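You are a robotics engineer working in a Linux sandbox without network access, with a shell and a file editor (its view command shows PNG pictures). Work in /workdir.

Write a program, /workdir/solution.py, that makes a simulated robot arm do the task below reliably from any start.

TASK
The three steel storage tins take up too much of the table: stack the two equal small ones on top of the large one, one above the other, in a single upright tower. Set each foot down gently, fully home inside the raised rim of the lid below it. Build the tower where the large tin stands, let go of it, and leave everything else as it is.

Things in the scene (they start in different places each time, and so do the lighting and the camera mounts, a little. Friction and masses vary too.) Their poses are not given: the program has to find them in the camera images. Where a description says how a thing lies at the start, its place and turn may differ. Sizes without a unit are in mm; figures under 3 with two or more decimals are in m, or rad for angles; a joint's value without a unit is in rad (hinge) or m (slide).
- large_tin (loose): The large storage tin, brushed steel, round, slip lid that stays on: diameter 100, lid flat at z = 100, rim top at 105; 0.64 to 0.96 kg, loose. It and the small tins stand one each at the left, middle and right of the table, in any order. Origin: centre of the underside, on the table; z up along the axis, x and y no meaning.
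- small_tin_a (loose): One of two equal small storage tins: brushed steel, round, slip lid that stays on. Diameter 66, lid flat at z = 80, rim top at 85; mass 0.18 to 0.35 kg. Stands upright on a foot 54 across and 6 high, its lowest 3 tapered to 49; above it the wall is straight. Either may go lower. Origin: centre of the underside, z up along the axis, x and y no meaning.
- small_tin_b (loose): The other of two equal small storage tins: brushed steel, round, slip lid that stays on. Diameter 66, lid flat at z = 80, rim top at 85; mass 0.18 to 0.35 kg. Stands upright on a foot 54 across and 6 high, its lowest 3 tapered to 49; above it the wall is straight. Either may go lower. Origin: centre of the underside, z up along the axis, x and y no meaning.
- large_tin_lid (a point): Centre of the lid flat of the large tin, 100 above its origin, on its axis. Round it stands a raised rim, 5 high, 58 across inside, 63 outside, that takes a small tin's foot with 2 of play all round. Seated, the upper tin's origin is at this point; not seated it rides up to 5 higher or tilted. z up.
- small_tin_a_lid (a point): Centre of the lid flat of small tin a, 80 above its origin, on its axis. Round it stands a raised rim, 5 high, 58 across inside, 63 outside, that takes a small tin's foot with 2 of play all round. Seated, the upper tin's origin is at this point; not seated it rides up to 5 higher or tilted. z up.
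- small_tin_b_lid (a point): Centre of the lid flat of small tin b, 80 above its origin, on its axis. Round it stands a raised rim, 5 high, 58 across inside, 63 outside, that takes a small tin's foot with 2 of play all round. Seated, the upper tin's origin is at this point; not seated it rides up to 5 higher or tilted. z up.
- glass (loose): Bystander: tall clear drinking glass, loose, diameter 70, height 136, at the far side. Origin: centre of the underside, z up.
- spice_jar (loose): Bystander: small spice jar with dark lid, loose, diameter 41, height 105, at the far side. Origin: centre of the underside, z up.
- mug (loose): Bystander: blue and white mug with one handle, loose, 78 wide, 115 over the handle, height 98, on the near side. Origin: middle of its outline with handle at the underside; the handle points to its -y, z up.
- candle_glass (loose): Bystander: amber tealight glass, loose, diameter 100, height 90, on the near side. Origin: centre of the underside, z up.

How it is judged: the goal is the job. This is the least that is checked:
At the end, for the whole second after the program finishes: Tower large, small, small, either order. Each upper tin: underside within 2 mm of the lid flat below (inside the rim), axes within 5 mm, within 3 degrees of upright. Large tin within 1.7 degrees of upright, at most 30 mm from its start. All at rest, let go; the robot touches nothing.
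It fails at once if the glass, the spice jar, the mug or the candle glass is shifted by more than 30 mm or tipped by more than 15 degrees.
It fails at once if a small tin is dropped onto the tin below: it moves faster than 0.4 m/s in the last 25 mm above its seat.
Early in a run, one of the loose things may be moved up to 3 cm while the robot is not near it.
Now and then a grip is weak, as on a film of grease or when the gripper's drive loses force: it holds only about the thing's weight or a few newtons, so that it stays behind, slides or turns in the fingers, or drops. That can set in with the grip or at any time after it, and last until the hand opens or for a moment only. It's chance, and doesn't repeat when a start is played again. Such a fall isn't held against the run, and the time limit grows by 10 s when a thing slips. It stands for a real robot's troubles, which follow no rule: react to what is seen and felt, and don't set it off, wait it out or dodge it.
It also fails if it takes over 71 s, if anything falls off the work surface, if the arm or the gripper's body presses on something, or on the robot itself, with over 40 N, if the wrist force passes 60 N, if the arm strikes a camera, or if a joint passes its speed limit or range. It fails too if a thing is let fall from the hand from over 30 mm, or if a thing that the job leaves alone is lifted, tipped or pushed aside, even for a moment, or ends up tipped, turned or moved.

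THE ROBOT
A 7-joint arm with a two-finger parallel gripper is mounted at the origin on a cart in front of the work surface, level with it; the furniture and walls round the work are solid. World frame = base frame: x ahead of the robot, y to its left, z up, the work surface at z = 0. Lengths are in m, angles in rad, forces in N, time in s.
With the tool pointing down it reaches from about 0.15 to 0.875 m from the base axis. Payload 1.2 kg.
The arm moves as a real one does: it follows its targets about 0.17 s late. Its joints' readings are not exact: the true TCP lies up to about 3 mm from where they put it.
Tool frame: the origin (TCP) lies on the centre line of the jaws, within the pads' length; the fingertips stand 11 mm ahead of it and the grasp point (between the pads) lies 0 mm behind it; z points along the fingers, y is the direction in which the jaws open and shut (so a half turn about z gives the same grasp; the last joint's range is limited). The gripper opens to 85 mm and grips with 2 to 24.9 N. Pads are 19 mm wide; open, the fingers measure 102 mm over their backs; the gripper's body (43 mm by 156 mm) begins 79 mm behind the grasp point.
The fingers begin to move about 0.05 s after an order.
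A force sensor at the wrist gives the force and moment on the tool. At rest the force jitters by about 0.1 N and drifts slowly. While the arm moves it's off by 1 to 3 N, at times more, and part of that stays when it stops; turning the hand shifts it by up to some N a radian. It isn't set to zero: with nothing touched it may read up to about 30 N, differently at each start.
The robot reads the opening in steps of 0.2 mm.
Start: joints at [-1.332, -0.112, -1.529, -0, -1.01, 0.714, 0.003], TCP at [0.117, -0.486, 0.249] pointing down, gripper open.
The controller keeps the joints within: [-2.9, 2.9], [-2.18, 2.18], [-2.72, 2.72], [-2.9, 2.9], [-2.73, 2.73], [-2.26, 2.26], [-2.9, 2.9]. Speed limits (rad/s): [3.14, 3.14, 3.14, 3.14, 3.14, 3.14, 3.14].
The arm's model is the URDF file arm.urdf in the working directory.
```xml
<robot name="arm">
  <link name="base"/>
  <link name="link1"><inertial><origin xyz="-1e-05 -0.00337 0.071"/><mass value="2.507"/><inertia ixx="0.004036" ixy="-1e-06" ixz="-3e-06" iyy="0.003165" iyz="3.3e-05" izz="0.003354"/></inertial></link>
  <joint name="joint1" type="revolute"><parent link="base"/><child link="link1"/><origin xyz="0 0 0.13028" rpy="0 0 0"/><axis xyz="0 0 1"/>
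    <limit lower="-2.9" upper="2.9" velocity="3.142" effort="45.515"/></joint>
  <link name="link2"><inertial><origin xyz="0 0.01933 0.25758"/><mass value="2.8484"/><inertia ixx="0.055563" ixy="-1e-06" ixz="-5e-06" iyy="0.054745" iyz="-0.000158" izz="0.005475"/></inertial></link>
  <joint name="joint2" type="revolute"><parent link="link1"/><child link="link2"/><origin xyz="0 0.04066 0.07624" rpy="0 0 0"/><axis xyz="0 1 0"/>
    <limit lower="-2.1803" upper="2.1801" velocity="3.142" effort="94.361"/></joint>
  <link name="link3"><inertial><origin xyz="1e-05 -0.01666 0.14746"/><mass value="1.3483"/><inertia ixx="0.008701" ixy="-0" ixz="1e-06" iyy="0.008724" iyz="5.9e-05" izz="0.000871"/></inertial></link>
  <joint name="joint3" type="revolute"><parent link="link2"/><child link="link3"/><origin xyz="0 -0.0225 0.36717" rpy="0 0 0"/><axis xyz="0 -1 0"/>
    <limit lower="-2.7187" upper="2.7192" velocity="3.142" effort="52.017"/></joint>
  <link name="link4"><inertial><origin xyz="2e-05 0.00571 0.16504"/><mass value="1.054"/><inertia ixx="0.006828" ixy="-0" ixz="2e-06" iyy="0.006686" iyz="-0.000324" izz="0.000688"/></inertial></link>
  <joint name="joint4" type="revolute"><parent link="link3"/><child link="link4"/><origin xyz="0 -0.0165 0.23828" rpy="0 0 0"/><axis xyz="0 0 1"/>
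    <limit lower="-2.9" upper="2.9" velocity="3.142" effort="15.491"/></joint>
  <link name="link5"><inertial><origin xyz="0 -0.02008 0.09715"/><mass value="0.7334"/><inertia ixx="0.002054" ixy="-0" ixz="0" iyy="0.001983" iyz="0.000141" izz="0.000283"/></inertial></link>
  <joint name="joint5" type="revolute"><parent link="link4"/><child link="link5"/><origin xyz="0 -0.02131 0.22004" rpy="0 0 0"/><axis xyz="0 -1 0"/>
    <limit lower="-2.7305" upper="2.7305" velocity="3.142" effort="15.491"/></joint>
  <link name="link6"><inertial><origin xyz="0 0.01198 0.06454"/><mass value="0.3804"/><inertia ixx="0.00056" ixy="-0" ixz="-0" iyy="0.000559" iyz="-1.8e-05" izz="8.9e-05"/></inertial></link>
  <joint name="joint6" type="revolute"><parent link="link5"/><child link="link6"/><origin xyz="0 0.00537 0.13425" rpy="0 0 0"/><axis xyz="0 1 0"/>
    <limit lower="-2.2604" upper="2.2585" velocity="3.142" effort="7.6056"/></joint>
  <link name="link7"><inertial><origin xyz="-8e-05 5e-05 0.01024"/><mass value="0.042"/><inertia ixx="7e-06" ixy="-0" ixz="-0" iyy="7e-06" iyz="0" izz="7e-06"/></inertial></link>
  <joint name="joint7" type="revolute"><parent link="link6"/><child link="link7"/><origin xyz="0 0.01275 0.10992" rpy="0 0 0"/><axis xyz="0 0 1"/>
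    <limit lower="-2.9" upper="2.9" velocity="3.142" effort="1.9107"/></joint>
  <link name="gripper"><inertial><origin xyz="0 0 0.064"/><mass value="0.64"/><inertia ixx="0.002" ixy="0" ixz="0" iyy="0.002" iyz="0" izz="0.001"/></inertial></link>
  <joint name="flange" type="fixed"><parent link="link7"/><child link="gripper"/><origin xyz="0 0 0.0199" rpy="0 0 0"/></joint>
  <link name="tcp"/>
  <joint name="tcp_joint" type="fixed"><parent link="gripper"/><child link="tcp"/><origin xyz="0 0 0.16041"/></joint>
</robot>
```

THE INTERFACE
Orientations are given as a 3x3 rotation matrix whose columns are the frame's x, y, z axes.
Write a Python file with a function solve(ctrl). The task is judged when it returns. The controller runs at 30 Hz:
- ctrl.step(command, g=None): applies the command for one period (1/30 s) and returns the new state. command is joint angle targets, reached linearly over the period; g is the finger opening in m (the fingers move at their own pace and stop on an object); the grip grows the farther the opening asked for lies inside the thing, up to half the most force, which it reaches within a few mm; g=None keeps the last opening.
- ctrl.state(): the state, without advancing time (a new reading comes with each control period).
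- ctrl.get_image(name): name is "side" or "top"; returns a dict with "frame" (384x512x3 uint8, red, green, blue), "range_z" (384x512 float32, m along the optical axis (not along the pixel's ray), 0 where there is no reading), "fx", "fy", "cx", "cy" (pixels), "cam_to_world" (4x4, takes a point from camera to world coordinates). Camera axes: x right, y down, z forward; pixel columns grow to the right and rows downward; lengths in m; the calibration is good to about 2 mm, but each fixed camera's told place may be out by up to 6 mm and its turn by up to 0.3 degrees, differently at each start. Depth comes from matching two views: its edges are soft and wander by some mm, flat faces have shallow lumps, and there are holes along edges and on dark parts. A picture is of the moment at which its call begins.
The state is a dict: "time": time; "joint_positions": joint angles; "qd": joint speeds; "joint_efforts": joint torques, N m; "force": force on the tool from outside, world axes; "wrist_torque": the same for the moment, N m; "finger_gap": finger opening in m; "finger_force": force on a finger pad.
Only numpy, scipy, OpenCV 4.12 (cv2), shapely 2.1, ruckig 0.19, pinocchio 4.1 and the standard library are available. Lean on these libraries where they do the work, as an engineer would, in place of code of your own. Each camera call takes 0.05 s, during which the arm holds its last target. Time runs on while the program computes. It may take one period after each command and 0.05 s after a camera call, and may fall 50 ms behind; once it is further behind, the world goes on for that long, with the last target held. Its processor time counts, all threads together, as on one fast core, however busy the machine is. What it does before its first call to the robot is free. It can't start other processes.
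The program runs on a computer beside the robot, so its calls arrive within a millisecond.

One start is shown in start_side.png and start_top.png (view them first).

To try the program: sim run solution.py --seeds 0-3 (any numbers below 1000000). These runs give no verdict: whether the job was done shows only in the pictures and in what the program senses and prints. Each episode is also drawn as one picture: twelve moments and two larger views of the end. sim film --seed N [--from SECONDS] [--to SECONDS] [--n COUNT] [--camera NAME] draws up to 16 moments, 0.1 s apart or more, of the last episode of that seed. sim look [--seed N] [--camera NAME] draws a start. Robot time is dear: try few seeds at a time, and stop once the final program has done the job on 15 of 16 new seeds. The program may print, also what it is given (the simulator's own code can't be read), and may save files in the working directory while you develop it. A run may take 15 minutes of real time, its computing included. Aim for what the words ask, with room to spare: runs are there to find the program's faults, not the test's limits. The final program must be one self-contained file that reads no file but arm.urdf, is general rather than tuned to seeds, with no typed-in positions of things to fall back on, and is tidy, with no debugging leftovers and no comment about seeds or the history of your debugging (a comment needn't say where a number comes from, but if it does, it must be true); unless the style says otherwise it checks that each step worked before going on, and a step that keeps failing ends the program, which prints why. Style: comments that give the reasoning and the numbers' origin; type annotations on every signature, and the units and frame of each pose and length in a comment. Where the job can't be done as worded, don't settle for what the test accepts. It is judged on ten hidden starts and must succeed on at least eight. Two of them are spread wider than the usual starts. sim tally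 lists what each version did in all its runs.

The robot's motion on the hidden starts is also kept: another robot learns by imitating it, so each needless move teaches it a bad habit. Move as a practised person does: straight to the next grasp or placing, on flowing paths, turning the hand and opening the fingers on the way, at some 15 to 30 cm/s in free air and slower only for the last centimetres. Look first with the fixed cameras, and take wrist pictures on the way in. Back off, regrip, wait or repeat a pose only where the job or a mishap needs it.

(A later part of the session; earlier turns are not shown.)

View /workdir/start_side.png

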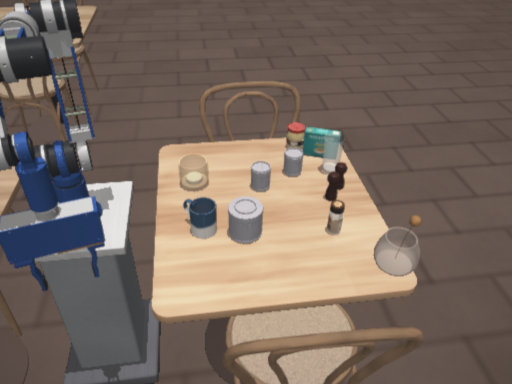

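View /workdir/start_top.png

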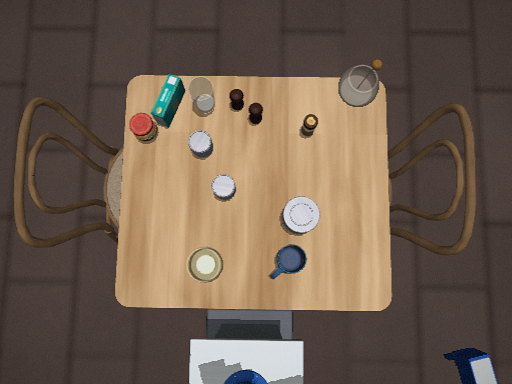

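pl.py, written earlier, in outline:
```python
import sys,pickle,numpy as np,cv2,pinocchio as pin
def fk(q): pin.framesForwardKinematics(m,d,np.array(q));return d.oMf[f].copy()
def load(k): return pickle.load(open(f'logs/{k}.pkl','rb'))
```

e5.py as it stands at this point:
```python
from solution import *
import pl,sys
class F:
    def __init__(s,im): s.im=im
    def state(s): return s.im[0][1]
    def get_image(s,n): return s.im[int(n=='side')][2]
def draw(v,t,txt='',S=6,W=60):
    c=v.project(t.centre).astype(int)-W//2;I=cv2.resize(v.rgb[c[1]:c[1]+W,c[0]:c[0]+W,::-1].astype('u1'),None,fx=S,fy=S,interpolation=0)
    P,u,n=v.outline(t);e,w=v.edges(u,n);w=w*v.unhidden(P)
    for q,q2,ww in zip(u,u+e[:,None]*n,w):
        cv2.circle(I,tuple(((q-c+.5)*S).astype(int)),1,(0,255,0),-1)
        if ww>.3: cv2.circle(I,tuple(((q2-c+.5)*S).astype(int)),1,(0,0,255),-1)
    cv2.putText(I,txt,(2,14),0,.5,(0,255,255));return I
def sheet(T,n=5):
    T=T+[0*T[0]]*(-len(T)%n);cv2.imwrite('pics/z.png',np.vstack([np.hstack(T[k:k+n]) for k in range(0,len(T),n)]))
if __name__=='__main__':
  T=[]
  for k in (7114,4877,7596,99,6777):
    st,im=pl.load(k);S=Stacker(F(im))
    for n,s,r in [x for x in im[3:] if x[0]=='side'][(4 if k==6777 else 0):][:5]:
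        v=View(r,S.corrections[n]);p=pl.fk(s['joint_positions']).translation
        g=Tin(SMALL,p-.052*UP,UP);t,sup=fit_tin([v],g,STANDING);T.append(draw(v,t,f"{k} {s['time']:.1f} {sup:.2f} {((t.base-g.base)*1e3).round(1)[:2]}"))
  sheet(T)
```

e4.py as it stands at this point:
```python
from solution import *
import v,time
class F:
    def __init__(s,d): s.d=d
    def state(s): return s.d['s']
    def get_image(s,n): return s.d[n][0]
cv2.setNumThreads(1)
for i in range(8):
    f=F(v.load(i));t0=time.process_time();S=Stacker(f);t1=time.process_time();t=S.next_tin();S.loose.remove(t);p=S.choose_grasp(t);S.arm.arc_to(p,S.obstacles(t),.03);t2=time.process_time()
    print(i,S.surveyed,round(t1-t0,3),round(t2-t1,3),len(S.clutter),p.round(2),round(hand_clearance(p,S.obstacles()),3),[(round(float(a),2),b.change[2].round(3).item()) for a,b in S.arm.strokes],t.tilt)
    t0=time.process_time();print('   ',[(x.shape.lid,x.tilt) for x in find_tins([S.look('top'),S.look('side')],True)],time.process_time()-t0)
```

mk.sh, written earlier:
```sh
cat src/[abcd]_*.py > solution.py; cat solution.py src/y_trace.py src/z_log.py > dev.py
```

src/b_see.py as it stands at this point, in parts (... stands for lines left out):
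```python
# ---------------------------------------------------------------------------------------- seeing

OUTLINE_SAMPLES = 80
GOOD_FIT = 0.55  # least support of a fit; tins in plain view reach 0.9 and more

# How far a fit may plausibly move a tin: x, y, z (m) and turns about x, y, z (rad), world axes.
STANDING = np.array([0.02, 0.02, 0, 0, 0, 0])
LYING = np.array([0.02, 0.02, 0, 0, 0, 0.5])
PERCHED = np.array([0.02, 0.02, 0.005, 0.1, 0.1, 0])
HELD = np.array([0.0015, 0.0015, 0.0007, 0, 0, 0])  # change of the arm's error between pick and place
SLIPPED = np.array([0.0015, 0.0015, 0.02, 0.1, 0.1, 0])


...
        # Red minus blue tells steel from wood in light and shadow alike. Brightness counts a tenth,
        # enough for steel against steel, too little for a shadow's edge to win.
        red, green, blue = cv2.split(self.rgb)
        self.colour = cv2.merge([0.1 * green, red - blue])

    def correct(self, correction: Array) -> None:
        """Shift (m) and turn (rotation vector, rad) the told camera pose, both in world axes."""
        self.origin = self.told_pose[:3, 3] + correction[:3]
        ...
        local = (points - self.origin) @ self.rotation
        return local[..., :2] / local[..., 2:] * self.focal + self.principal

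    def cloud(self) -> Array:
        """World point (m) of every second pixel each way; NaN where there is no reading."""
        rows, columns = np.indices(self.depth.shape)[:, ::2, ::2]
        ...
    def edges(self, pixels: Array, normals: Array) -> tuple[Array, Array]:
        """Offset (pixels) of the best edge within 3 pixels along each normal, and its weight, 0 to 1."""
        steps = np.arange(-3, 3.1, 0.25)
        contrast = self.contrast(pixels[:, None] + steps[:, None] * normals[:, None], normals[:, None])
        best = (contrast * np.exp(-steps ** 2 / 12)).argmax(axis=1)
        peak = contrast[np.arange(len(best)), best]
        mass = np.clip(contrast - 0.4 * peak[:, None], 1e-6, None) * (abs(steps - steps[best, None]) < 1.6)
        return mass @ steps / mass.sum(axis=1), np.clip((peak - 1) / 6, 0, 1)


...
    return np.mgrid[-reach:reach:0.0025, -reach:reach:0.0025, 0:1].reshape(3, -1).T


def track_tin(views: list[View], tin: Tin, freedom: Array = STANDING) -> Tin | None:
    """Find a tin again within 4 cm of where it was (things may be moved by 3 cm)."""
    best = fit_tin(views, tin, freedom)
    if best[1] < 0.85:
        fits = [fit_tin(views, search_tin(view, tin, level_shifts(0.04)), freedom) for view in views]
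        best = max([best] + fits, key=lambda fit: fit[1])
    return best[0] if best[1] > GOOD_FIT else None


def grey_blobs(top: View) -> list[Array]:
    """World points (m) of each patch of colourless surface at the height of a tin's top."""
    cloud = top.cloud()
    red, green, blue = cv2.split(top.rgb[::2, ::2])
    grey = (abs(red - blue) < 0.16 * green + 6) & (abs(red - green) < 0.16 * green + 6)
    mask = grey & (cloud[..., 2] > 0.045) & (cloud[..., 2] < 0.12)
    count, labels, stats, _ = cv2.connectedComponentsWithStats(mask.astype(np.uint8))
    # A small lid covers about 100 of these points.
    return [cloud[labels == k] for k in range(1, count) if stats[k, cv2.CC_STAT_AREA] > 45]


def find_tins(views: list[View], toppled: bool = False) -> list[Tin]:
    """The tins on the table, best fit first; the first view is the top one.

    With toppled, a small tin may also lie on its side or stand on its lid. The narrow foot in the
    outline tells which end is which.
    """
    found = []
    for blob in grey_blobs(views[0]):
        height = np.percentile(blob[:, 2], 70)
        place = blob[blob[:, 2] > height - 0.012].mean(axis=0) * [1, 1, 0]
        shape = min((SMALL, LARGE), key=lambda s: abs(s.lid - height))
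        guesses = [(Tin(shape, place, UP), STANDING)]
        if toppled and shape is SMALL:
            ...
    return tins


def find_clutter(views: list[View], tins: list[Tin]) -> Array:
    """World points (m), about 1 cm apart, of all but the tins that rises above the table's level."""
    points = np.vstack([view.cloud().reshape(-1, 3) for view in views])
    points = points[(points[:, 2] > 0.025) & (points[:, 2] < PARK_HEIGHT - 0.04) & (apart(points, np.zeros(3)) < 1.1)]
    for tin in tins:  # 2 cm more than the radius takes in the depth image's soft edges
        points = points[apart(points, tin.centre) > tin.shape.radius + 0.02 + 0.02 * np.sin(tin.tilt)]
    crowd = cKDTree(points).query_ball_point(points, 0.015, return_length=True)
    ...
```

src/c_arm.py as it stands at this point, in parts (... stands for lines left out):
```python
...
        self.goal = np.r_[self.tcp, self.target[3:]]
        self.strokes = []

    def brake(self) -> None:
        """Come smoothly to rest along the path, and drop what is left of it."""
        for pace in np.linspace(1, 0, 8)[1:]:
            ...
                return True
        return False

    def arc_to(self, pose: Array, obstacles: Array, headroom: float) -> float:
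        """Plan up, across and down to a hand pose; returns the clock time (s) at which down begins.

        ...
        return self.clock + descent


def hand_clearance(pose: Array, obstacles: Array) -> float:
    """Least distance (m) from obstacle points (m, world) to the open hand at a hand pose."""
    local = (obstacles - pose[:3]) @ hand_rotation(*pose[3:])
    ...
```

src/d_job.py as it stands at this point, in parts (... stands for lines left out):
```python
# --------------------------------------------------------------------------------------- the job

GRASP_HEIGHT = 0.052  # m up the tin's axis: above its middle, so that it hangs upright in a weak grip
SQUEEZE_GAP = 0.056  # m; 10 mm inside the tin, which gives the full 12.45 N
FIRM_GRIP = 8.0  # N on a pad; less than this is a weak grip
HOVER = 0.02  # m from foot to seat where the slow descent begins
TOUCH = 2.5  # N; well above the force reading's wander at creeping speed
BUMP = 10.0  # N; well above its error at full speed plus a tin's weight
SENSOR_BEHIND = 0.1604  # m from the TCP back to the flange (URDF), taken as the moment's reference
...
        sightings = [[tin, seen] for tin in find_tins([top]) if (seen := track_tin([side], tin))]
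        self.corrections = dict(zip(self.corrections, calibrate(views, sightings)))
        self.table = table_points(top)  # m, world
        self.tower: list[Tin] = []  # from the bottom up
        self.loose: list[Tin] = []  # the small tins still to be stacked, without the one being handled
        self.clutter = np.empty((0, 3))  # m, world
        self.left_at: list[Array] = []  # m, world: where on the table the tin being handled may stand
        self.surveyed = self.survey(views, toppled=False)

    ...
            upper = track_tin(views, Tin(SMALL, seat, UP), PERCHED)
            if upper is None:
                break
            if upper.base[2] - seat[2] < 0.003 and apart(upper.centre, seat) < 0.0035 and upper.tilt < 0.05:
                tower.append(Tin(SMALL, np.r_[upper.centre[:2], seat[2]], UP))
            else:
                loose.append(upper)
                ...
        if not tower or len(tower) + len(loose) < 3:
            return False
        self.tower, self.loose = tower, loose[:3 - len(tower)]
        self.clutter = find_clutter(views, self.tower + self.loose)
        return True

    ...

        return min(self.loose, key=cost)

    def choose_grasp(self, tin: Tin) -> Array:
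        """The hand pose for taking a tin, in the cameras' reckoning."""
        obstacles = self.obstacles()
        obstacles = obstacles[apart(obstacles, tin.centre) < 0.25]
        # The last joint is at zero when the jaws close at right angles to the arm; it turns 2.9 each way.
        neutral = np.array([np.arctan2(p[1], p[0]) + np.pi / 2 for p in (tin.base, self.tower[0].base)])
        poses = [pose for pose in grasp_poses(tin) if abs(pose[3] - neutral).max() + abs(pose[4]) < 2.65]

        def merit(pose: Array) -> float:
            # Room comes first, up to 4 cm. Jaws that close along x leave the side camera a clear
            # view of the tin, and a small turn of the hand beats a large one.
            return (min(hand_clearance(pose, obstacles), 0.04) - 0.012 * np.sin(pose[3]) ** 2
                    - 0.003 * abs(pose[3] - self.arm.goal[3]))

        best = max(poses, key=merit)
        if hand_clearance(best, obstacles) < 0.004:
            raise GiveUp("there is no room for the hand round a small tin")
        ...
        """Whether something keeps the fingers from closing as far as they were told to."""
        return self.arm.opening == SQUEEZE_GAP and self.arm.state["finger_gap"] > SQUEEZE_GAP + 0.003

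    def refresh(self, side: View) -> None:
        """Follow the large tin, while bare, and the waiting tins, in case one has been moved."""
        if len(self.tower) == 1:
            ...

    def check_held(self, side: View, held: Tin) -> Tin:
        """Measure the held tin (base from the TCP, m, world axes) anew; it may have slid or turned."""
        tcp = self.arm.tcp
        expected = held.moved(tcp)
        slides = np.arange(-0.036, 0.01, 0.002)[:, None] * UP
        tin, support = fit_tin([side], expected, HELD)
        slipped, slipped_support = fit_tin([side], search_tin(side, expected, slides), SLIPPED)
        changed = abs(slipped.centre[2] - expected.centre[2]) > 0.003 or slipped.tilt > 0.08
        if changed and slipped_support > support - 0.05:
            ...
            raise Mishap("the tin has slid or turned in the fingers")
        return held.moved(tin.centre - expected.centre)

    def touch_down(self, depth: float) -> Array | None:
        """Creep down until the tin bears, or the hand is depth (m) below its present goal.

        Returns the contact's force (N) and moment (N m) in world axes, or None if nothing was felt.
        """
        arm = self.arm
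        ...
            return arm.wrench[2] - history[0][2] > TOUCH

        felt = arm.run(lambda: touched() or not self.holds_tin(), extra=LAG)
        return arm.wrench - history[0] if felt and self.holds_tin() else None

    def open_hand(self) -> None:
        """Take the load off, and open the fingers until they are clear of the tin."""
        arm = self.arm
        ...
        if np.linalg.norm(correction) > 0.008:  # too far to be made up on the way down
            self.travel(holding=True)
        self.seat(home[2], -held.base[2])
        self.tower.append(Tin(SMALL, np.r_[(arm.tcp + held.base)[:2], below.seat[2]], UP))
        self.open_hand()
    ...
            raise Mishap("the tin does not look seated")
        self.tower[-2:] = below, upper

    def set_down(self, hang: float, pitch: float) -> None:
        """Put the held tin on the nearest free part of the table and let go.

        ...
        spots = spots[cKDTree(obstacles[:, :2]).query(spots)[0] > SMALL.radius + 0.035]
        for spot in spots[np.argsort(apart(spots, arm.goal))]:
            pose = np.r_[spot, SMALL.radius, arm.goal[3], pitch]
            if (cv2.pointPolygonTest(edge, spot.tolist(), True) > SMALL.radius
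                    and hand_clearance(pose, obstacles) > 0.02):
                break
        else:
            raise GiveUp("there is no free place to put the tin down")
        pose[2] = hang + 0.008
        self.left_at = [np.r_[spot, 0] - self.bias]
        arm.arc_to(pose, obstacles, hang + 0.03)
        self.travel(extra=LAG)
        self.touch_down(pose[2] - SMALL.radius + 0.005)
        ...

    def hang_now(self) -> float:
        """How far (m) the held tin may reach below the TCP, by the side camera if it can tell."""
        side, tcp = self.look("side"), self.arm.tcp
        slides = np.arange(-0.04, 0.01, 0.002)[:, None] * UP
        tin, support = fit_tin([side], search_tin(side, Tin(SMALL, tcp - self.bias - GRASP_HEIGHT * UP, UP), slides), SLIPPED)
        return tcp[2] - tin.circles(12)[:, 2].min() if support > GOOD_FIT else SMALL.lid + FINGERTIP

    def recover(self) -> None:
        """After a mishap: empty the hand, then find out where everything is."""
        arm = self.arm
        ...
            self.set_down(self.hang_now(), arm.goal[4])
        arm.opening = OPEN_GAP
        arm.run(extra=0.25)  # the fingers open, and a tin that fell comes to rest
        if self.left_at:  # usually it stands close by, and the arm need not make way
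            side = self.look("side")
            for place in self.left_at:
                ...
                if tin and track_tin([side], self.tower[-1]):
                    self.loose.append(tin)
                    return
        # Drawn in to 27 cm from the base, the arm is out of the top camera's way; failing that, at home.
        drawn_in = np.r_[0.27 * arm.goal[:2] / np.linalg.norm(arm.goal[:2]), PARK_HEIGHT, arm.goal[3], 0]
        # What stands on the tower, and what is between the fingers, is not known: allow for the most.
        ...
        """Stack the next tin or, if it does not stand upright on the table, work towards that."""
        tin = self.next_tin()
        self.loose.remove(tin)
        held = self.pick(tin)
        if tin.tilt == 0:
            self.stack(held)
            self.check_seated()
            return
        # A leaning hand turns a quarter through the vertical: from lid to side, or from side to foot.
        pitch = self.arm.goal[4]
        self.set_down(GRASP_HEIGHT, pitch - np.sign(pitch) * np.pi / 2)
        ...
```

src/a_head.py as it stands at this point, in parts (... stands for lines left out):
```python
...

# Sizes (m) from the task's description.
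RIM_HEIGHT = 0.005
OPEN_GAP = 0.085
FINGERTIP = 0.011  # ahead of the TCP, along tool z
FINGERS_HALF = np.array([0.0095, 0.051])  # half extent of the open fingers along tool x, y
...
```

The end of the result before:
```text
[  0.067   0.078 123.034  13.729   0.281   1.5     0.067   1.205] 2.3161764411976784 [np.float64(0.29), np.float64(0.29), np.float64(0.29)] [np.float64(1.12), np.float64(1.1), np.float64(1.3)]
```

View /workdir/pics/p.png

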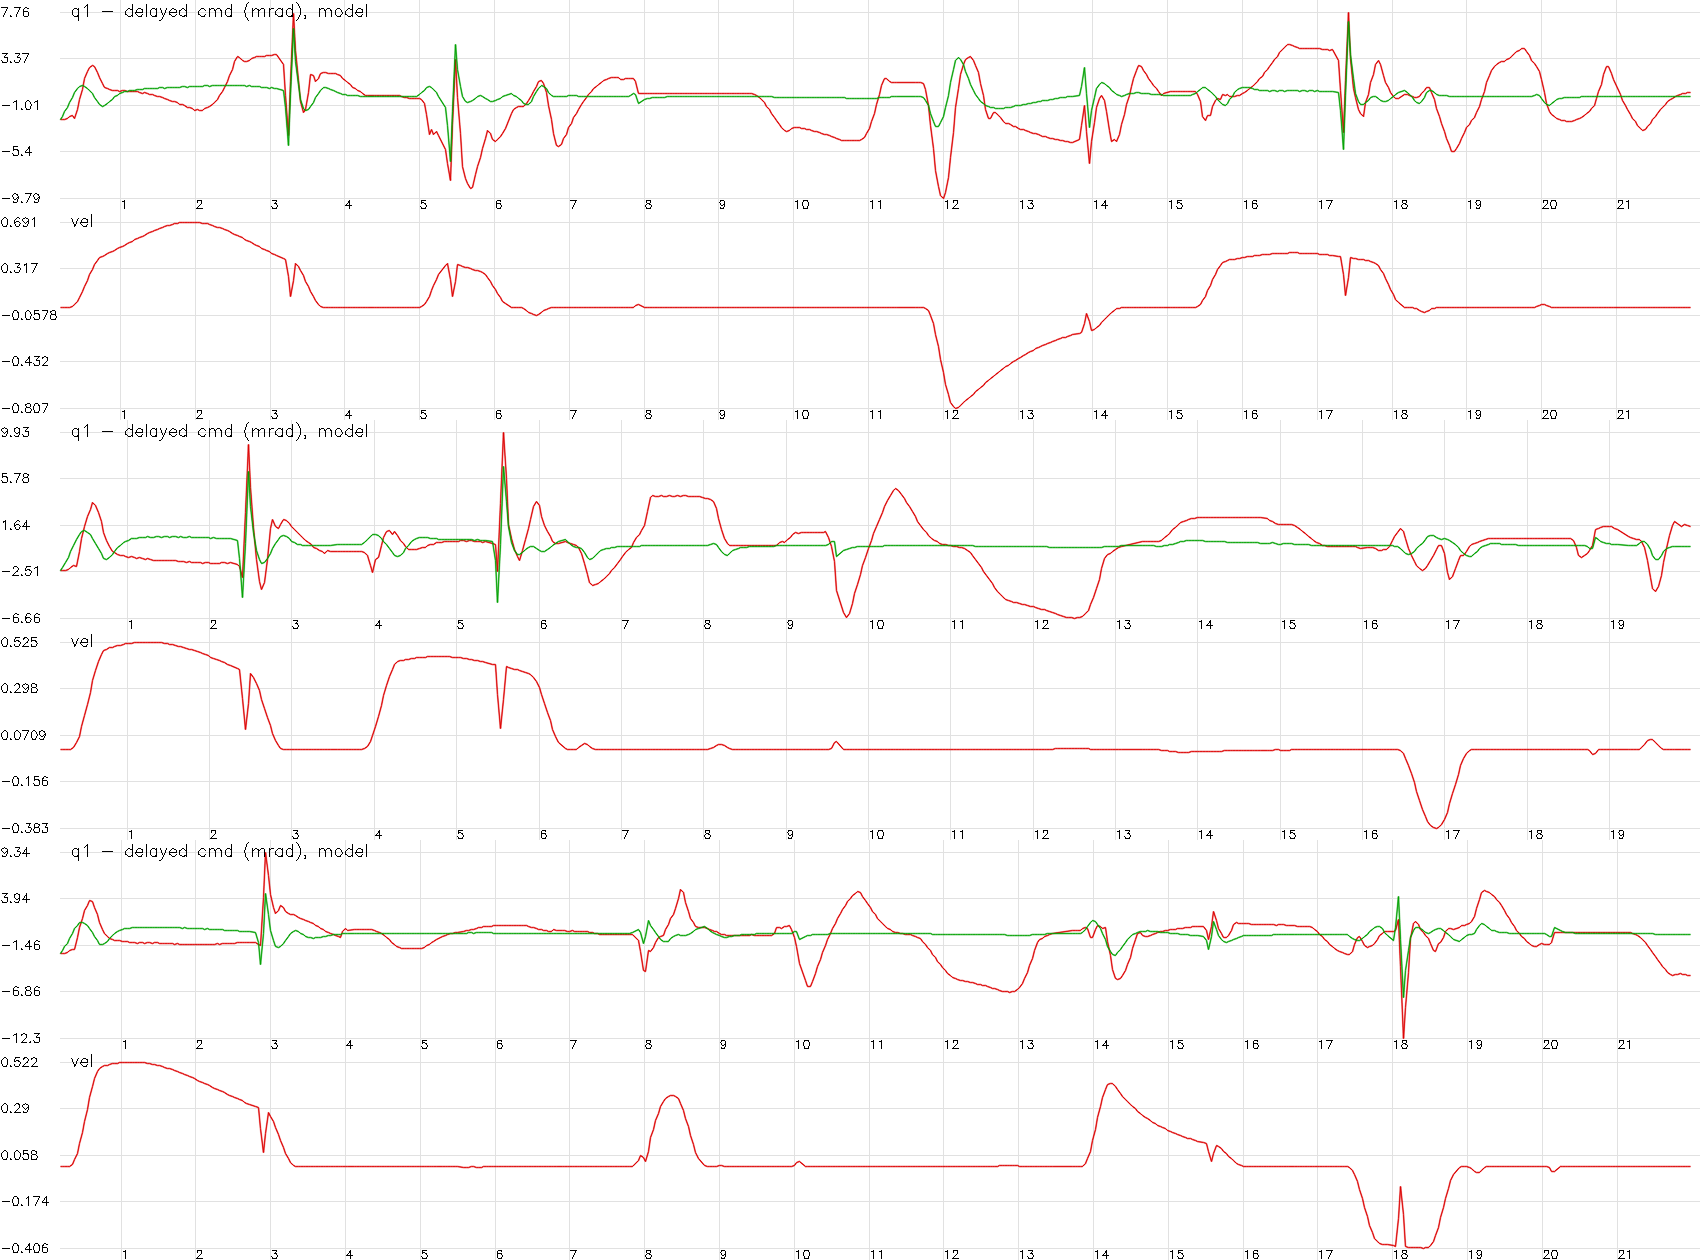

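```bash
cd /workdir; cat > e10.py <<'E'
from pl import *
rows=[]
for a in sys.argv[1:]:
    k,a,b=a.split(':');st,_=load(k);st=[s for s in st if float(a)<=s['time']<=float(b)];g=lambda k:np.array([s[k] for s in st]);t=g('time')
    Q=g('joint_positions');C=g('cmd');P=np.array([fk(q).translation for q in Q])*1e3;X=np.array([fk(q).translation for q in C])*1e3
    rows.append(np.vstack([panel(t,np.clip(np.c_[Q[:,0],C[:,0]]-C[-1,0],-.02,.02)*1e3,k+' q1,cmd',450,170),panel(t,g('joint_efforts')[:,0],'tau1',450,170),panel(t,np.clip(P-X,-8,8),'tcp-cmd',450,170)]))
cv2.imwrite('pics/p.png',np.vstack([np.hstack(rows[i:i+4]) for i in range(0,len(rows),4)]))
E
python3 e10.py 4877:5.7:7.8 4877:17.6:20.7 4877:35.3:37.2 99:5.8:7.2 99:9.2:11.2 6777:18.4:20 6777:8.3:9.8 6777:9.7:11.5 7114:5.3:7 7114:17:18.5 99:31:32.5 8769:6:8.1
```

View /workdir/pics/p.png

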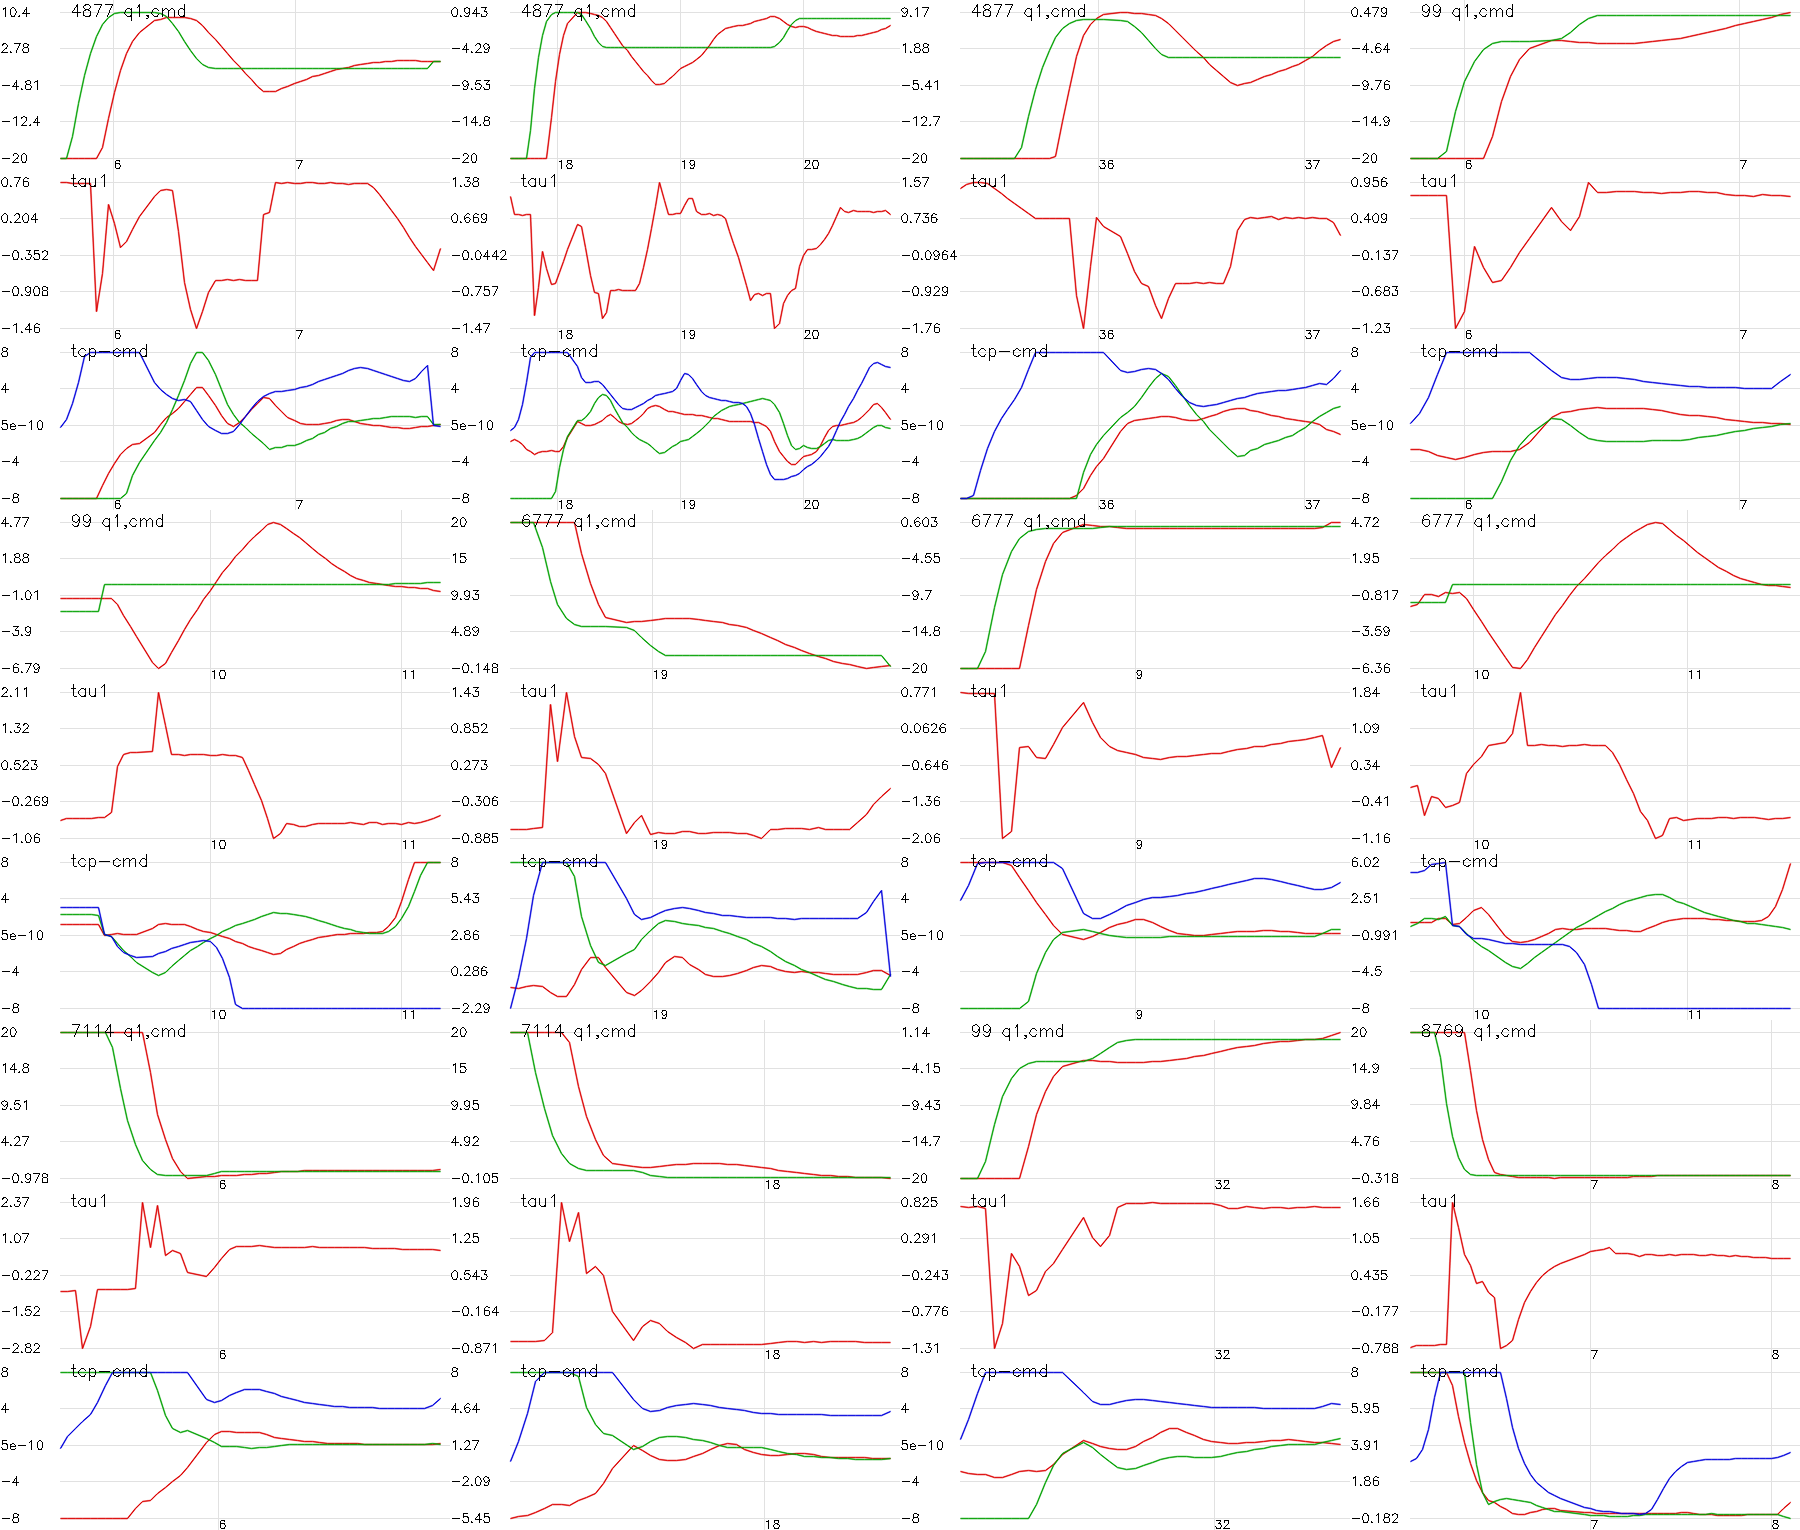

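```bash
cd /workdir; cat > ed.py <<'E'
A,B,C,D=['src/'+x for x in('a_head.py','b_see.py','c_arm.py','d_job.py')]
def sub(f,a,b):
    s=open(f).read();assert s.count(a)==1,(a,s.count(a));open(f,'w').write(s.replace(a,b))
def span(f,a,b,new):
    s=open(f).read();i=s.index(a);j=s.index(b,i) if b else len(s);open(f,'w').write(s[:i]+new+s[j:])
E
python3 - <<'E'
from ed import *
sub(B,"HELD = np.array([0.0015, 0.0015, 0.0007, 0, 0, 0])  # change of the arm's error between pick and place\n","")
sub(B,"GOOD_FIT = 0.55  # least support of a fit; tins in plain view reach 0.9 and more\n","""# Least support of a fit (see fit_tin). Tins in plain view reach 0.9 and more; between the fingers, in
# their shadow and against other steel, about 0.6.
GOOD_FIT = 0.72
FAIR_FIT = 0.4
""")
sub(B,"        self.colour = cv2.merge([0.1 * green, red - blue])\n","        self.colour = cv2.merge([0.1 * green, red - blue])\n        self.gripper_blue = (blue > 1.25 * red + 6).astype(np.float32)\n")
sub(B,"        return mass @ steps / mass.sum(axis=1), np.clip((peak - 1) / 6, 0, 1)","""        # Next to a finger the strongest edge is the finger's own.
        finger = sample(self.gripper_blue, lines[:, steps >= -2]).max(axis=1) > 0.3
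        return mass @ steps / mass.sum(axis=1), np.clip((peak - 1) / 6, 0, 1) * ~finger""")
sub(B,"        contrast = self.contrast(pixels[:, None] + steps[:, None] * normals[:, None], normals[:, None])\n","        lines = pixels[:, None] + steps[:, None] * normals[:, None]\n        contrast = self.contrast(lines, normals[:, None])\n")
sub(B,"    def cloud(self)",'''    def across(self, point: Array) -> Array:
        """The level unit vector (world) at right angles to the line of sight to a point (m, world)."""
        direction = np.cross(point - self.origin, UP)
        return direction / np.linalg.norm(direction)

    def cloud(self)''')
span(B,"def track_tin","def grey_blobs",'''def track_tin(views: list[View], tin: Tin, freedom: Array = STANDING) -> Tin | None:
    """Find a tin again within 4 cm of where it was (things may be moved by 3 cm)."""
    best, support = fit_tin(views, tin, freedom)
    if support < 0.85:
        for view in views:
            other, other_support = fit_tin(views, search_tin(view, tin, level_shifts(0.04)), freedom)
            if other_support > support + 0.08:
                best, support = other, other_support
    return best if support > GOOD_FIT else None


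def sideways_error(side: View, tin: Tin) -> float | None:
    """How far (m, along side.across) an upright tin is from where it is thought to be; None if not seen.

    The side camera is good to 0.5 mm in this direction, even with the fingers round the tin. Along
    its line of sight it is out by up to 5 mm, which is more than the rim forgives.
    """
    across = side.across(tin.centre)
    guesses = tin, search_tin(side, tin, np.arange(-0.008, 0.009, 0.001)[:, None] * across)
    seen, support = max((fit_tin([side], guess, STANDING) for guess in guesses), key=lambda fit: fit[1])
    return float((seen.centre - tin.centre) @ across) if support > FAIR_FIT else None


def fit_hanging(side: View, expected: Tin) -> tuple[Tin, float]:
    """Fit a tin that may have slid down or turned in the fingers; returns it and the fit's support."""
    guesses = expected, search_tin(side, expected, np.arange(-0.03, 0.005, 0.002)[:, None] * UP)
    stayed, slid = (fit_tin([side], guess, SLIPPED) for guess in guesses)
    return slid if slid[1] > stayed[1] + 0.08 else stayed


''')
span(C,"def hand_clearance",None,'''def hand_distances(pose: Array, points: Array) -> Array:
    """Distance (m) of each point (m, world) from the open hand at a hand pose, and all behind it."""
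    local = (points - pose[:3]) @ hand_rotation(*pose[3:])
    outside = [np.c_[abs(local[:, :2]) - half, local[:, 2] - front].clip(min=0)
               for half, front in ((FINGERS_HALF, FINGERTIP), (BODY_HALF, -BODY_BEHIND))]
    return np.linalg.norm(outside, axis=2).min(axis=0)


def hand_clearance(pose: Array, obstacles: Array) -> float:
    """Least distance (m) from obstacle points (m, world) to the open hand at a hand pose."""
    return float(hand_distances(pose, obstacles).min(initial=1.0))


''')
sub(C,"    def brake(self)",'''    def lean_up(self) -> None:
        """Raise the target by 3 mm ahead of a lift, which takes up the friction of shoulder and elbow.

        Otherwise they stick while the wrist sets off, and the hand swerves by up to 10 mm.
        """
        self.goal = self.goal + shift(0.003 * UP)

    def brake(self)''')
sub(C,"    def arc_to(self",'''    def settle(self) -> None:
        """After a short move sideways the base joint hunts by some 3 mm: wait, 1.2 s at most, until it is done."""
        errors: deque[float] = deque([1.0], maxlen=6)

        def steady() -> bool:
            errors.append(float(apart(self.tcp, self.goal)))
            return max(errors) < 0.0012

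        self.run(steady, extra=1.2)

    def arc_to(self''')
sub(D,"GRASP_HEIGHT = 0.052  # m up the tin's axis: above its middle, so that it hangs upright in a weak grip\n","""# m up the tin's axis: the pads are wholly on the wall, the tin hangs upright even in a weak grip,
# and the gripper's body stays above the glass.
GRASP_HEIGHT = 0.064
""")
sub(D,"TOUCH = 2.5","HOME_TOLERANCE = 0.0012  # m; a seated tin stops within 0.5 mm of the expected height, one on the rim 2 to 5 above\nTOUCH = 2.5")
span(D,"            if upper.base[2] - seat[2]","                tower.append","            if upper.base[2] - seat[2] < 0.0025 and apart(upper.centre, seat) < 0.005 and upper.tilt < 0.06:\n")
span(D,"    def choose_grasp","        # The last joint",'''    def choose_grasp(self, tin: Tin, obstacles: Array) -> Array:
        """The hand pose, in the cameras' reckoning, for taking a tin from among obstacle points (m, world)."""
        obstacles = obstacles[apart(obstacles, tin.centre) < 0.25]
''')
span(D,"            # Room comes first","        best = max(poses",'''            # Room comes first, up to 2.5 cm. Jaws that close across the side camera's line of sight
            # leave it a clear view of the tin, and a small turn of the hand beats a large one.
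            in_view = hand_rotation(*pose[3:])[:, 1] @ self.side_across
            return (min(hand_clearance(pose, obstacles), 0.025) + 0.012 * in_view ** 2
                    - 0.002 * abs(pose[3] - self.arm.goal[3]))

''')
sub(D,"        self.tower: list[Tin] = []","        self.side_across = side.across(self.table.mean(axis=0))\n        self.tower: list[Tin] = []")
span(D,"    def refresh(self","    def touch_down",'''    def follow(self, side: View, tin: Tin) -> Tin:
        """The tin as it was, unless the side view shows that it has been moved or has rolled."""
        freedom = STANDING if abs(tin.axis[2]) > 0.7 else LYING
        seen = track_tin([side], tin, freedom)
        if seen is None and side.contradicts(tin):
            self.arm.brake()
            raise Mishap("a tin is no longer where it was")
        if seen is None or apart(seen.centre, tin.centre) < 0.006:
            return tin
        return track_tin([self.look("top")], seen, freedom) or seen

    def refresh(self) -> None:
        """Measure the tower's top tin and the waiting ones anew, as far as the top camera sees them."""
        top = self.look("top")
        self.tower[-1] = track_tin([top], self.tower[-1]) or self.tower[-1]
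        self.loose = [(tin.tilt == 0 and track_tin([top], tin)) or tin for tin in self.loose]

    def steer(self, pose: Array) -> None:
        """Bend the arc under way to end at another hand pose, holding back its descent as needed."""
        correction = Stroke(pose - self.arm.goal)
        self.arm.postpone(max(correction.duration - 0.3, 0.0))
        self.arm.add(correction)

    def reach(self, tin: Tin) -> Tin:
        """Bring the open fingers round a tin; returns the tin as last seen."""
        arm = self.arm
        pose = self.choose_grasp(tin, self.obstacles())
        self.travel(until=arm.arc_to(pose + shift(self.bias), self.obstacles(tin), FINGERTIP + 0.02))

        # A last look on the way in: the tin or one of its neighbours may have been moved.
        side = self.look("side")
        seen = self.follow(side, tin)
        near = find_clutter([side], [seen], seen.centre, 0.12)
        near = near[hand_distances(np.r_[arm.tcp, arm.target[3:]], near) > 0.03]
        if seen is not tin or hand_clearance(pose, near) < 0.005:
            self.steer(self.choose_grasp(seen, np.vstack([self.obstacles(), near])) + shift(self.bias))
        self.travel()
        return seen

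    def grip(self, tin: Tin) -> Tin:
        """Close on a tin; returns it as held, its base counted from the TCP (m, world axes)."""
        arm = self.arm
        arm.run(lambda: np.linalg.norm(arm.tcp - arm.goal[:3]) < 0.004, extra=0.5)
        arm.opening = SQUEEZE_GAP  # the hand makes up the rest of its lag before the fingers meet the tin

        def firm() -> bool:
            return arm.state["finger_force"] > FIRM_GRIP and abs(arm.state["finger_gap"] - 2 * SMALL.radius) < 0.0015

        if not arm.run(firm, extra=0.6):
            reason = f"poor grip: {arm.state['finger_force']:.1f} N at {arm.state['finger_gap'] * 1000:.1f} mm"
            self.open_hand()
            raise Mishap(reason)
        held = tin.moved(-arm.tcp)
        arm.lean_up()
        arm.tick()

        # Closing has pushed the tin along the line of the jaws, to where the hand really is.
        side = self.look("side")
        jaws = hand_rotation(*arm.goal[3:])[:, 1]
        in_view = jaws @ side.across(tin.centre)
        pushed = (sideways_error(side, held.moved(arm.tcp)) or 0.0) * in_view / max(in_view ** 2, 0.1)
        held = held.moved(pushed * jaws)
        if tin.tilt == 0:
            self.bias -= ((held.base + self.bias) @ jaws) * jaws
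        self.refresh()
        return held

    def check_held(self, side: View, held: Tin) -> None:
        """See that the held tin (base from the TCP, m, world axes) has not slid or turned in the fingers."""
        expected = held.moved(self.arm.tcp)
        tin, support = fit_hanging(side, expected)
        # Twice what the fit itself may be out by.
        slipped = expected.centre[2] - tin.centre[2] > 0.007 or tin.tilt > 0.18
        if side.contradicts(expected) or (slipped and support > FAIR_FIT):
            self.arm.brake()
            raise Mishap("the tin has slid or turned in the fingers")

    def carry(self, held: Tin) -> None:
        """Bring the held tin (base from the TCP, m, world axes) to HOVER above its seat on the tower."""
        arm = self.arm

        def hover() -> Array:
            return np.r_[self.tower[-1].seat + HOVER * UP - held.base, arm.goal[3:]]

        self.travel(until=arm.arc_to(hover(), self.obstacles(), GRASP_HEIGHT + 0.02) - 0.25, holding=True)
        # A tin that has slid hangs lower, which must be known before it gets to the tower.
        side = self.look("side")
        self.check_held(side, held)
        if len(self.tower) == 1:
            self.tower[0] = self.follow(side, self.tower[0])
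            self.steer(hover())
        self.travel(until=arm.clock + arm.time_left() - 0.05, holding=True)

        # Both tins in one picture: whatever error the camera has, it has for both.
        side = self.look("side")
        self.check_held(side, held)
        below, upper = sideways_error(side, self.tower[-1]), sideways_error(side, held.moved(arm.tcp))
        if below is None and side.contradicts(self.tower[-1]):
            self.left_at = None
            raise Mishap("the top of the tower is not where it was")
        if below is not None and upper is not None:
            arm.add(Stroke(shift((below - upper) * side.across(arm.tcp))))
            if abs(below - upper) > 0.003:
                arm.settle()

''')
span(D,"    def open_hand","    def set_down",'''    def bear_down(self, height: float) -> None:
        """Push the TCP towards a height (m) until it comes to a stand; the arm gives 1 mm to about 2 N."""
        arm = self.arm
        arm.goal, arm.strokes = np.r_[arm.goal[:2], height, arm.goal[3:]], []
        heights = deque([np.inf, arm.tcp[2]], maxlen=4)

        def standing() -> bool:
            heights.append(arm.tcp[2])
            return heights[0] - heights[-1] < 0.0002

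        arm.run(standing, extra=0.6)

    def seat(self, held: Tin) -> None:
        """Lower the foot of the held tin (base from the TCP, m, world axes) into the rim below it."""
        arm = self.arm
        home = self.tower[-1].seat[2] - held.base[2]  # m, height of the TCP with the foot fully home
        for tries_left in (2, 1, 0):
            unloaded = self.touch_down(arm.goal[2] - home + 0.008)
            if unloaded is not None:  # a little load slides the taper in
                self.bear_down(max(home - 0.003, arm.tcp[2] - 0.004))
            above = arm.tcp[2] - home
            if unloaded is not None and abs(above) < HOME_TOLERANCE:
                return
            if unloaded is None or above < (0 if tries_left else RIM_HEIGHT / 2):
                # It has given way in a weak grip, or its height proves nothing: let the cameras decide.
                self.left_at = None
                self.open_hand()
                raise Mishap("the tin was not felt to come home")
            # On the rim the foot bears on the side to which it is off; the moment about it tells which.
            force, moment = np.split(arm.wrench - unloaded, 2)
            inwards = np.cross(moment + np.cross((SENSOR_BEHIND - held.base[2]) * UP, force), UP)
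            arm.add(Stroke(shift((arm.tcp[2] + RIM_HEIGHT + 0.003 - arm.goal[2]) * UP)))
            arm.run()
            if tries_left:
                arm.add(Stroke(shift(0.0045 * inwards / np.linalg.norm(inwards))))  # what the taper takes in
                arm.settle()
        raise Mishap("the foot does not go into the rim")

    def open_hand(self) -> None:
        """Take the load off, and open the fingers until they are clear of the tin."""
        arm = self.arm
        arm.goal, arm.strokes = np.r_[arm.target[:2], arm.tcp[2], arm.target[3:]], []
        arm.opening = OPEN_GAP
        arm.tick()
        arm.lean_up()  # the fingers let go well within the arm's lag
        if not arm.run(lambda: arm.state["finger_gap"] > OPEN_GAP - 0.003, extra=1.5):
            raise GiveUp("the fingers do not open")

    def release(self, held: Tin) -> None:
        """Let go of the seated tin (base from the TCP, m, world axes) and see that it stands in line."""
        seat = self.tower[-1].seat
        offset = (self.arm.tcp + held.base - seat) * [1, 1, 0]
        self.tower.append(Tin(SMALL, seat + offset * RIM_PLAY / max(np.linalg.norm(offset), RIM_PLAY), UP))
        self.left_at = None
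        self.open_hand()
        side = self.look("side")
        below, upper = (sideways_error(side, replace(tin, base=np.r_[seat[:2], tin.base[2]])) for tin in self.tower[-2:])
        if side.contradicts(self.tower[-1]) or abs((upper or 0.0) - (below or 0.0)) > 2 * RIM_PLAY:
            raise Mishap("the tin does not look seated")
        if self.loose:
            self.refresh()

''')
sub(D,"        Returns the contact's force (N) and moment (N m) in world axes, or None if nothing was felt.","        Returns the wrist's reading from just before (N, N m, world axes), or None if nothing was felt.")
sub(D,"return arm.wrench - history[0] if felt","return history[0] if felt")
sub(D,"        self.left_at: list[Array] = []  # m, world: where on the table the tin being handled may stand","        # m, world: where on the table the tin being handled last stood; None once the tower is in doubt\n        self.left_at: Array | None = None")
sub(D,"        self.left_at = [np.r_[spot, 0] - self.bias]\n","        if self.left_at is not None:\n            self.left_at = np.r_[spot, 0] - self.bias\n")
sub(D,"spot.tolist(), True) > SMALL.radius\n","spot.tolist(), True) > 2 * SMALL.radius\n")
span(D,"        side, tcp = self.look(\"side\"), self.arm.tcp","    def recover",'''        tcp = self.arm.tcp
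        tin, support = fit_hanging(self.look("side"), Tin(SMALL, tcp - self.bias - GRASP_HEIGHT * UP, UP))
        return tcp[2] - tin.circles(12)[:, 2].min() if support > FAIR_FIT else SMALL.lid + FINGERTIP

''')
span(D,"        if self.left_at:  #","        # Drawn in",'''        if self.left_at is not None:  # usually it stands close by, and the arm need not make way
            side = self.look("side")
            tin = track_tin([side], Tin(SMALL, self.left_at, UP))
            if tin and not side.contradicts(self.tower[-1]):
                self.loose.append(tin)
                return
''')
span(D,"        held = self.pick(tin)","        # A leaning hand",'''        self.left_at = tin.base * [1, 1, 0]
        tin = self.reach(tin)
        self.left_at = tin.base * [1, 1, 0]
        held = self.grip(tin)
        if tin.tilt == 0:
            self.carry(held)
            self.seat(held)
            self.release(held)
            return
''')
sub(A,"OPEN_GAP = ","RIM_PLAY = 0.002\nOPEN_GAP = ")
span(B,"def find_clutter","    for tin in tins:  # 2 cm",'''def find_clutter(views: list[View], tins: list[Tin], middle: Array, reach: float) -> Array:
    """World points (m), 1 cm apart, of all but the tins that rises above the table within reach (m) of middle."""
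    points = np.vstack([view.cloud().reshape(-1, 3) for view in views])
    points = points[(points[:, 2] > 0.025) & (points[:, 2] < PARK_HEIGHT - 0.04) & (apart(points, middle) < reach)]
''')
sub(D,"find_clutter(views, self.tower + self.loose)","find_clutter(views, self.tower + self.loose, np.zeros(3), 1.1)")
E
cat > src/y_trace.py <<'E'

import sys as _sys
_se=sideways_error
def sideways_error(side,tin):
    r=_se(side,tin);print('   se',_sys._getframe(1).f_code.co_name,None if r is None else round(r*1e3,1),end=';');return r
_fh=fit_hanging
def fit_hanging(side,e):
    t,s=_fh(side,e);print('   hang dz %.1f tilt %.2f sup %.2f'%((t.centre-e.centre)[2]*1e3,t.tilt,s),end=';');return t,s
_bd=Stacker.bear_down
def bd(self,h):
    z=self.arm.tcp[2];_bd(self,h);home=_sys._getframe(1).f_locals['home'];u=_sys._getframe(1).f_locals['unloaded']
    print('\n  TOUCH t %.1f dz %.1f -> %.1f'%(self.arm.state['time'],(z-home)*1e3,(self.arm.tcp[2]-home)*1e3),'dxy',((self.arm.tcp-self.arm.goal[:3])[:2]*1e3).round(1),'F',(self.arm.wrench-u)[:3].round(1),'yaw %.2f'%self.arm.goal[3],'bias',(self.bias*1e3).round(1)[:2])
Stacker.bear_down=bd
_fo=Stacker.follow
def fo(self,side,tin):
    r=_fo(self,side,tin)
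    if r is not tin: print('  MOVED',tin.shape.lid,((r.base-tin.base)*1e3).round(1))
    return r
Stacker.follow=fo
_rf=Stacker.refresh
def rf(self):
    a=[self.tower[-1]]+self.loose;_rf(self);print('   refresh',*['unseen' if x is y else ((y.base-x.base)[:2]*1e3).round(1) for x,y in zip(a,[self.tower[-1]]+self.loose)])
Stacker.refresh=rf
_sv=Stacker.survey
def sv(self,v,toppled):
    r=_sv(self,v,toppled);print('  SURVEY',r,len(self.tower),*[f'{(t.base*1e3).round(1)}{t.axis.round(2) if t.tilt else ""}' for t in self.tower+self.loose]);return r
Stacker.survey=sv
E
sh mk.sh; cat > e11.py <<'E'
from e5 import *
np.set_printoptions(suppress=True,linewidth=170)
for k in (7114,4877,99,6777):
    st,im=pl.load(k);S=Stacker(F(im))
    for i,(n,s,r) in enumerate(im):
        if n=='top' and i:
            V=[View(r,S.corrections[n]),View(im[i+1][2],S.corrections['side'])];ok=S.survey(V,True);L,ls=fit_tin(V,S.tower[0],STANDING);o=[]
            for z in(.1,.18):
                t,sp=fit_tin(V,Tin(SMALL,L.base+z*UP,UP),PERCHED);o.append(f'{((t.centre-L.base-(z+.0425)*UP)*1e3).round(1)} tilt {t.tilt:.3f} sup {sp:.2f}')
            print(k,round(s['time'],1),ok,len(S.tower),round(ls,2),*o)
E
python3 e11.py; OMP_NUM_THREADS=1 python3 e4.py
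```

```text
7114 10.9 False 1 0.93 [-0.4  0.5 -0.1] tilt 0.014 sup 0.72 [-1.7  1.8 -1. ] tilt 0.045 sup 0.00
7114 56.8 False 1 0.97 [-2.7 -0.9 -0.3] tilt 0.020 sup 0.67 [-0.   0.7 -1.3] tilt 0.009 sup 0.80
4877 11.4 True 2 0.92 [-0.6 -0.2 -1.4] tilt 0.022 sup 0.74 [-0.5 -1.7  2.8] tilt 0.036 sup 0.00
4877 23.9 False 2 0.93 [-0.4  0.3 -3.3] tilt 0.014 sup 0.66 [-0.1 -3.8 -1.3] tilt 0.014 sup 0.80
4877 40.4 True 3 0.94 [-0.6 -0.2 -3.5] tilt 0.016 sup 0.73 [-1.8 -3.4 -0.3] tilt 0.033 sup 0.84
4877 49.9 False 3 0.94 [-0.6  1.2 -3.4] tilt 0.029 sup 0.68 [-0.3 -2.  -0.3] tilt 0.038 sup 0.82
99 13.1 True 1 0.78 [ 0.3 -1.3  2.5] tilt 0.097 sup 0.83 [ 2.5  7.6 -3.9] tilt 0.083 sup 0.00
99 26.4 True 2 0.79 [ 0.4 -0.2  1. ] tilt 0.025 sup 0.79 [ 1.8  5.8 -1.8] tilt 0.151 sup 0.00
99 35.7 False 2 0.82 [ 0.8  0.4 -3.1] tilt 0.050 sup 0.62 [ 0.8 -1.1  0.8] tilt 0.006 sup 0.76
99 36.2 False 2 0.83 [ 0.7 -0.4 -2.8] tilt 0.030 sup 0.63 [ 0.8 -1.   0.9] tilt 0.004 sup 0.76
6777 13.4 False 1 0.95 [ 0.1 -1.1 -0.7] tilt 0.008 sup 0.67 [-1.2 -1.4  0.5] tilt 0.040 sup 0.00
6777 23.0 True 3 0.92 [-0.  -1.6  0.5] tilt 0.018 sup 0.71 [-0.2 -2.3  0.5] tilt 0.030 sup 0.74
Traceback (most recent call last):
  File "/workdir/e4.py", line 9, in <module>
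    f=F(v.load(i));t0=time.process_time();S=Stacker(f);t1=time.process_time();t=S.next_tin();S.loose.remove(t);p=S.choose_grasp(t);S.arm.arc_to(p,S.obstacles(t),.03);t2=time.process_time()
                                                                                                                 ~~~~~~~~~~~~~~^^^
TypeError: Stacker.choose_grasp() missing 1 required positional argument: 'obstacles'
```

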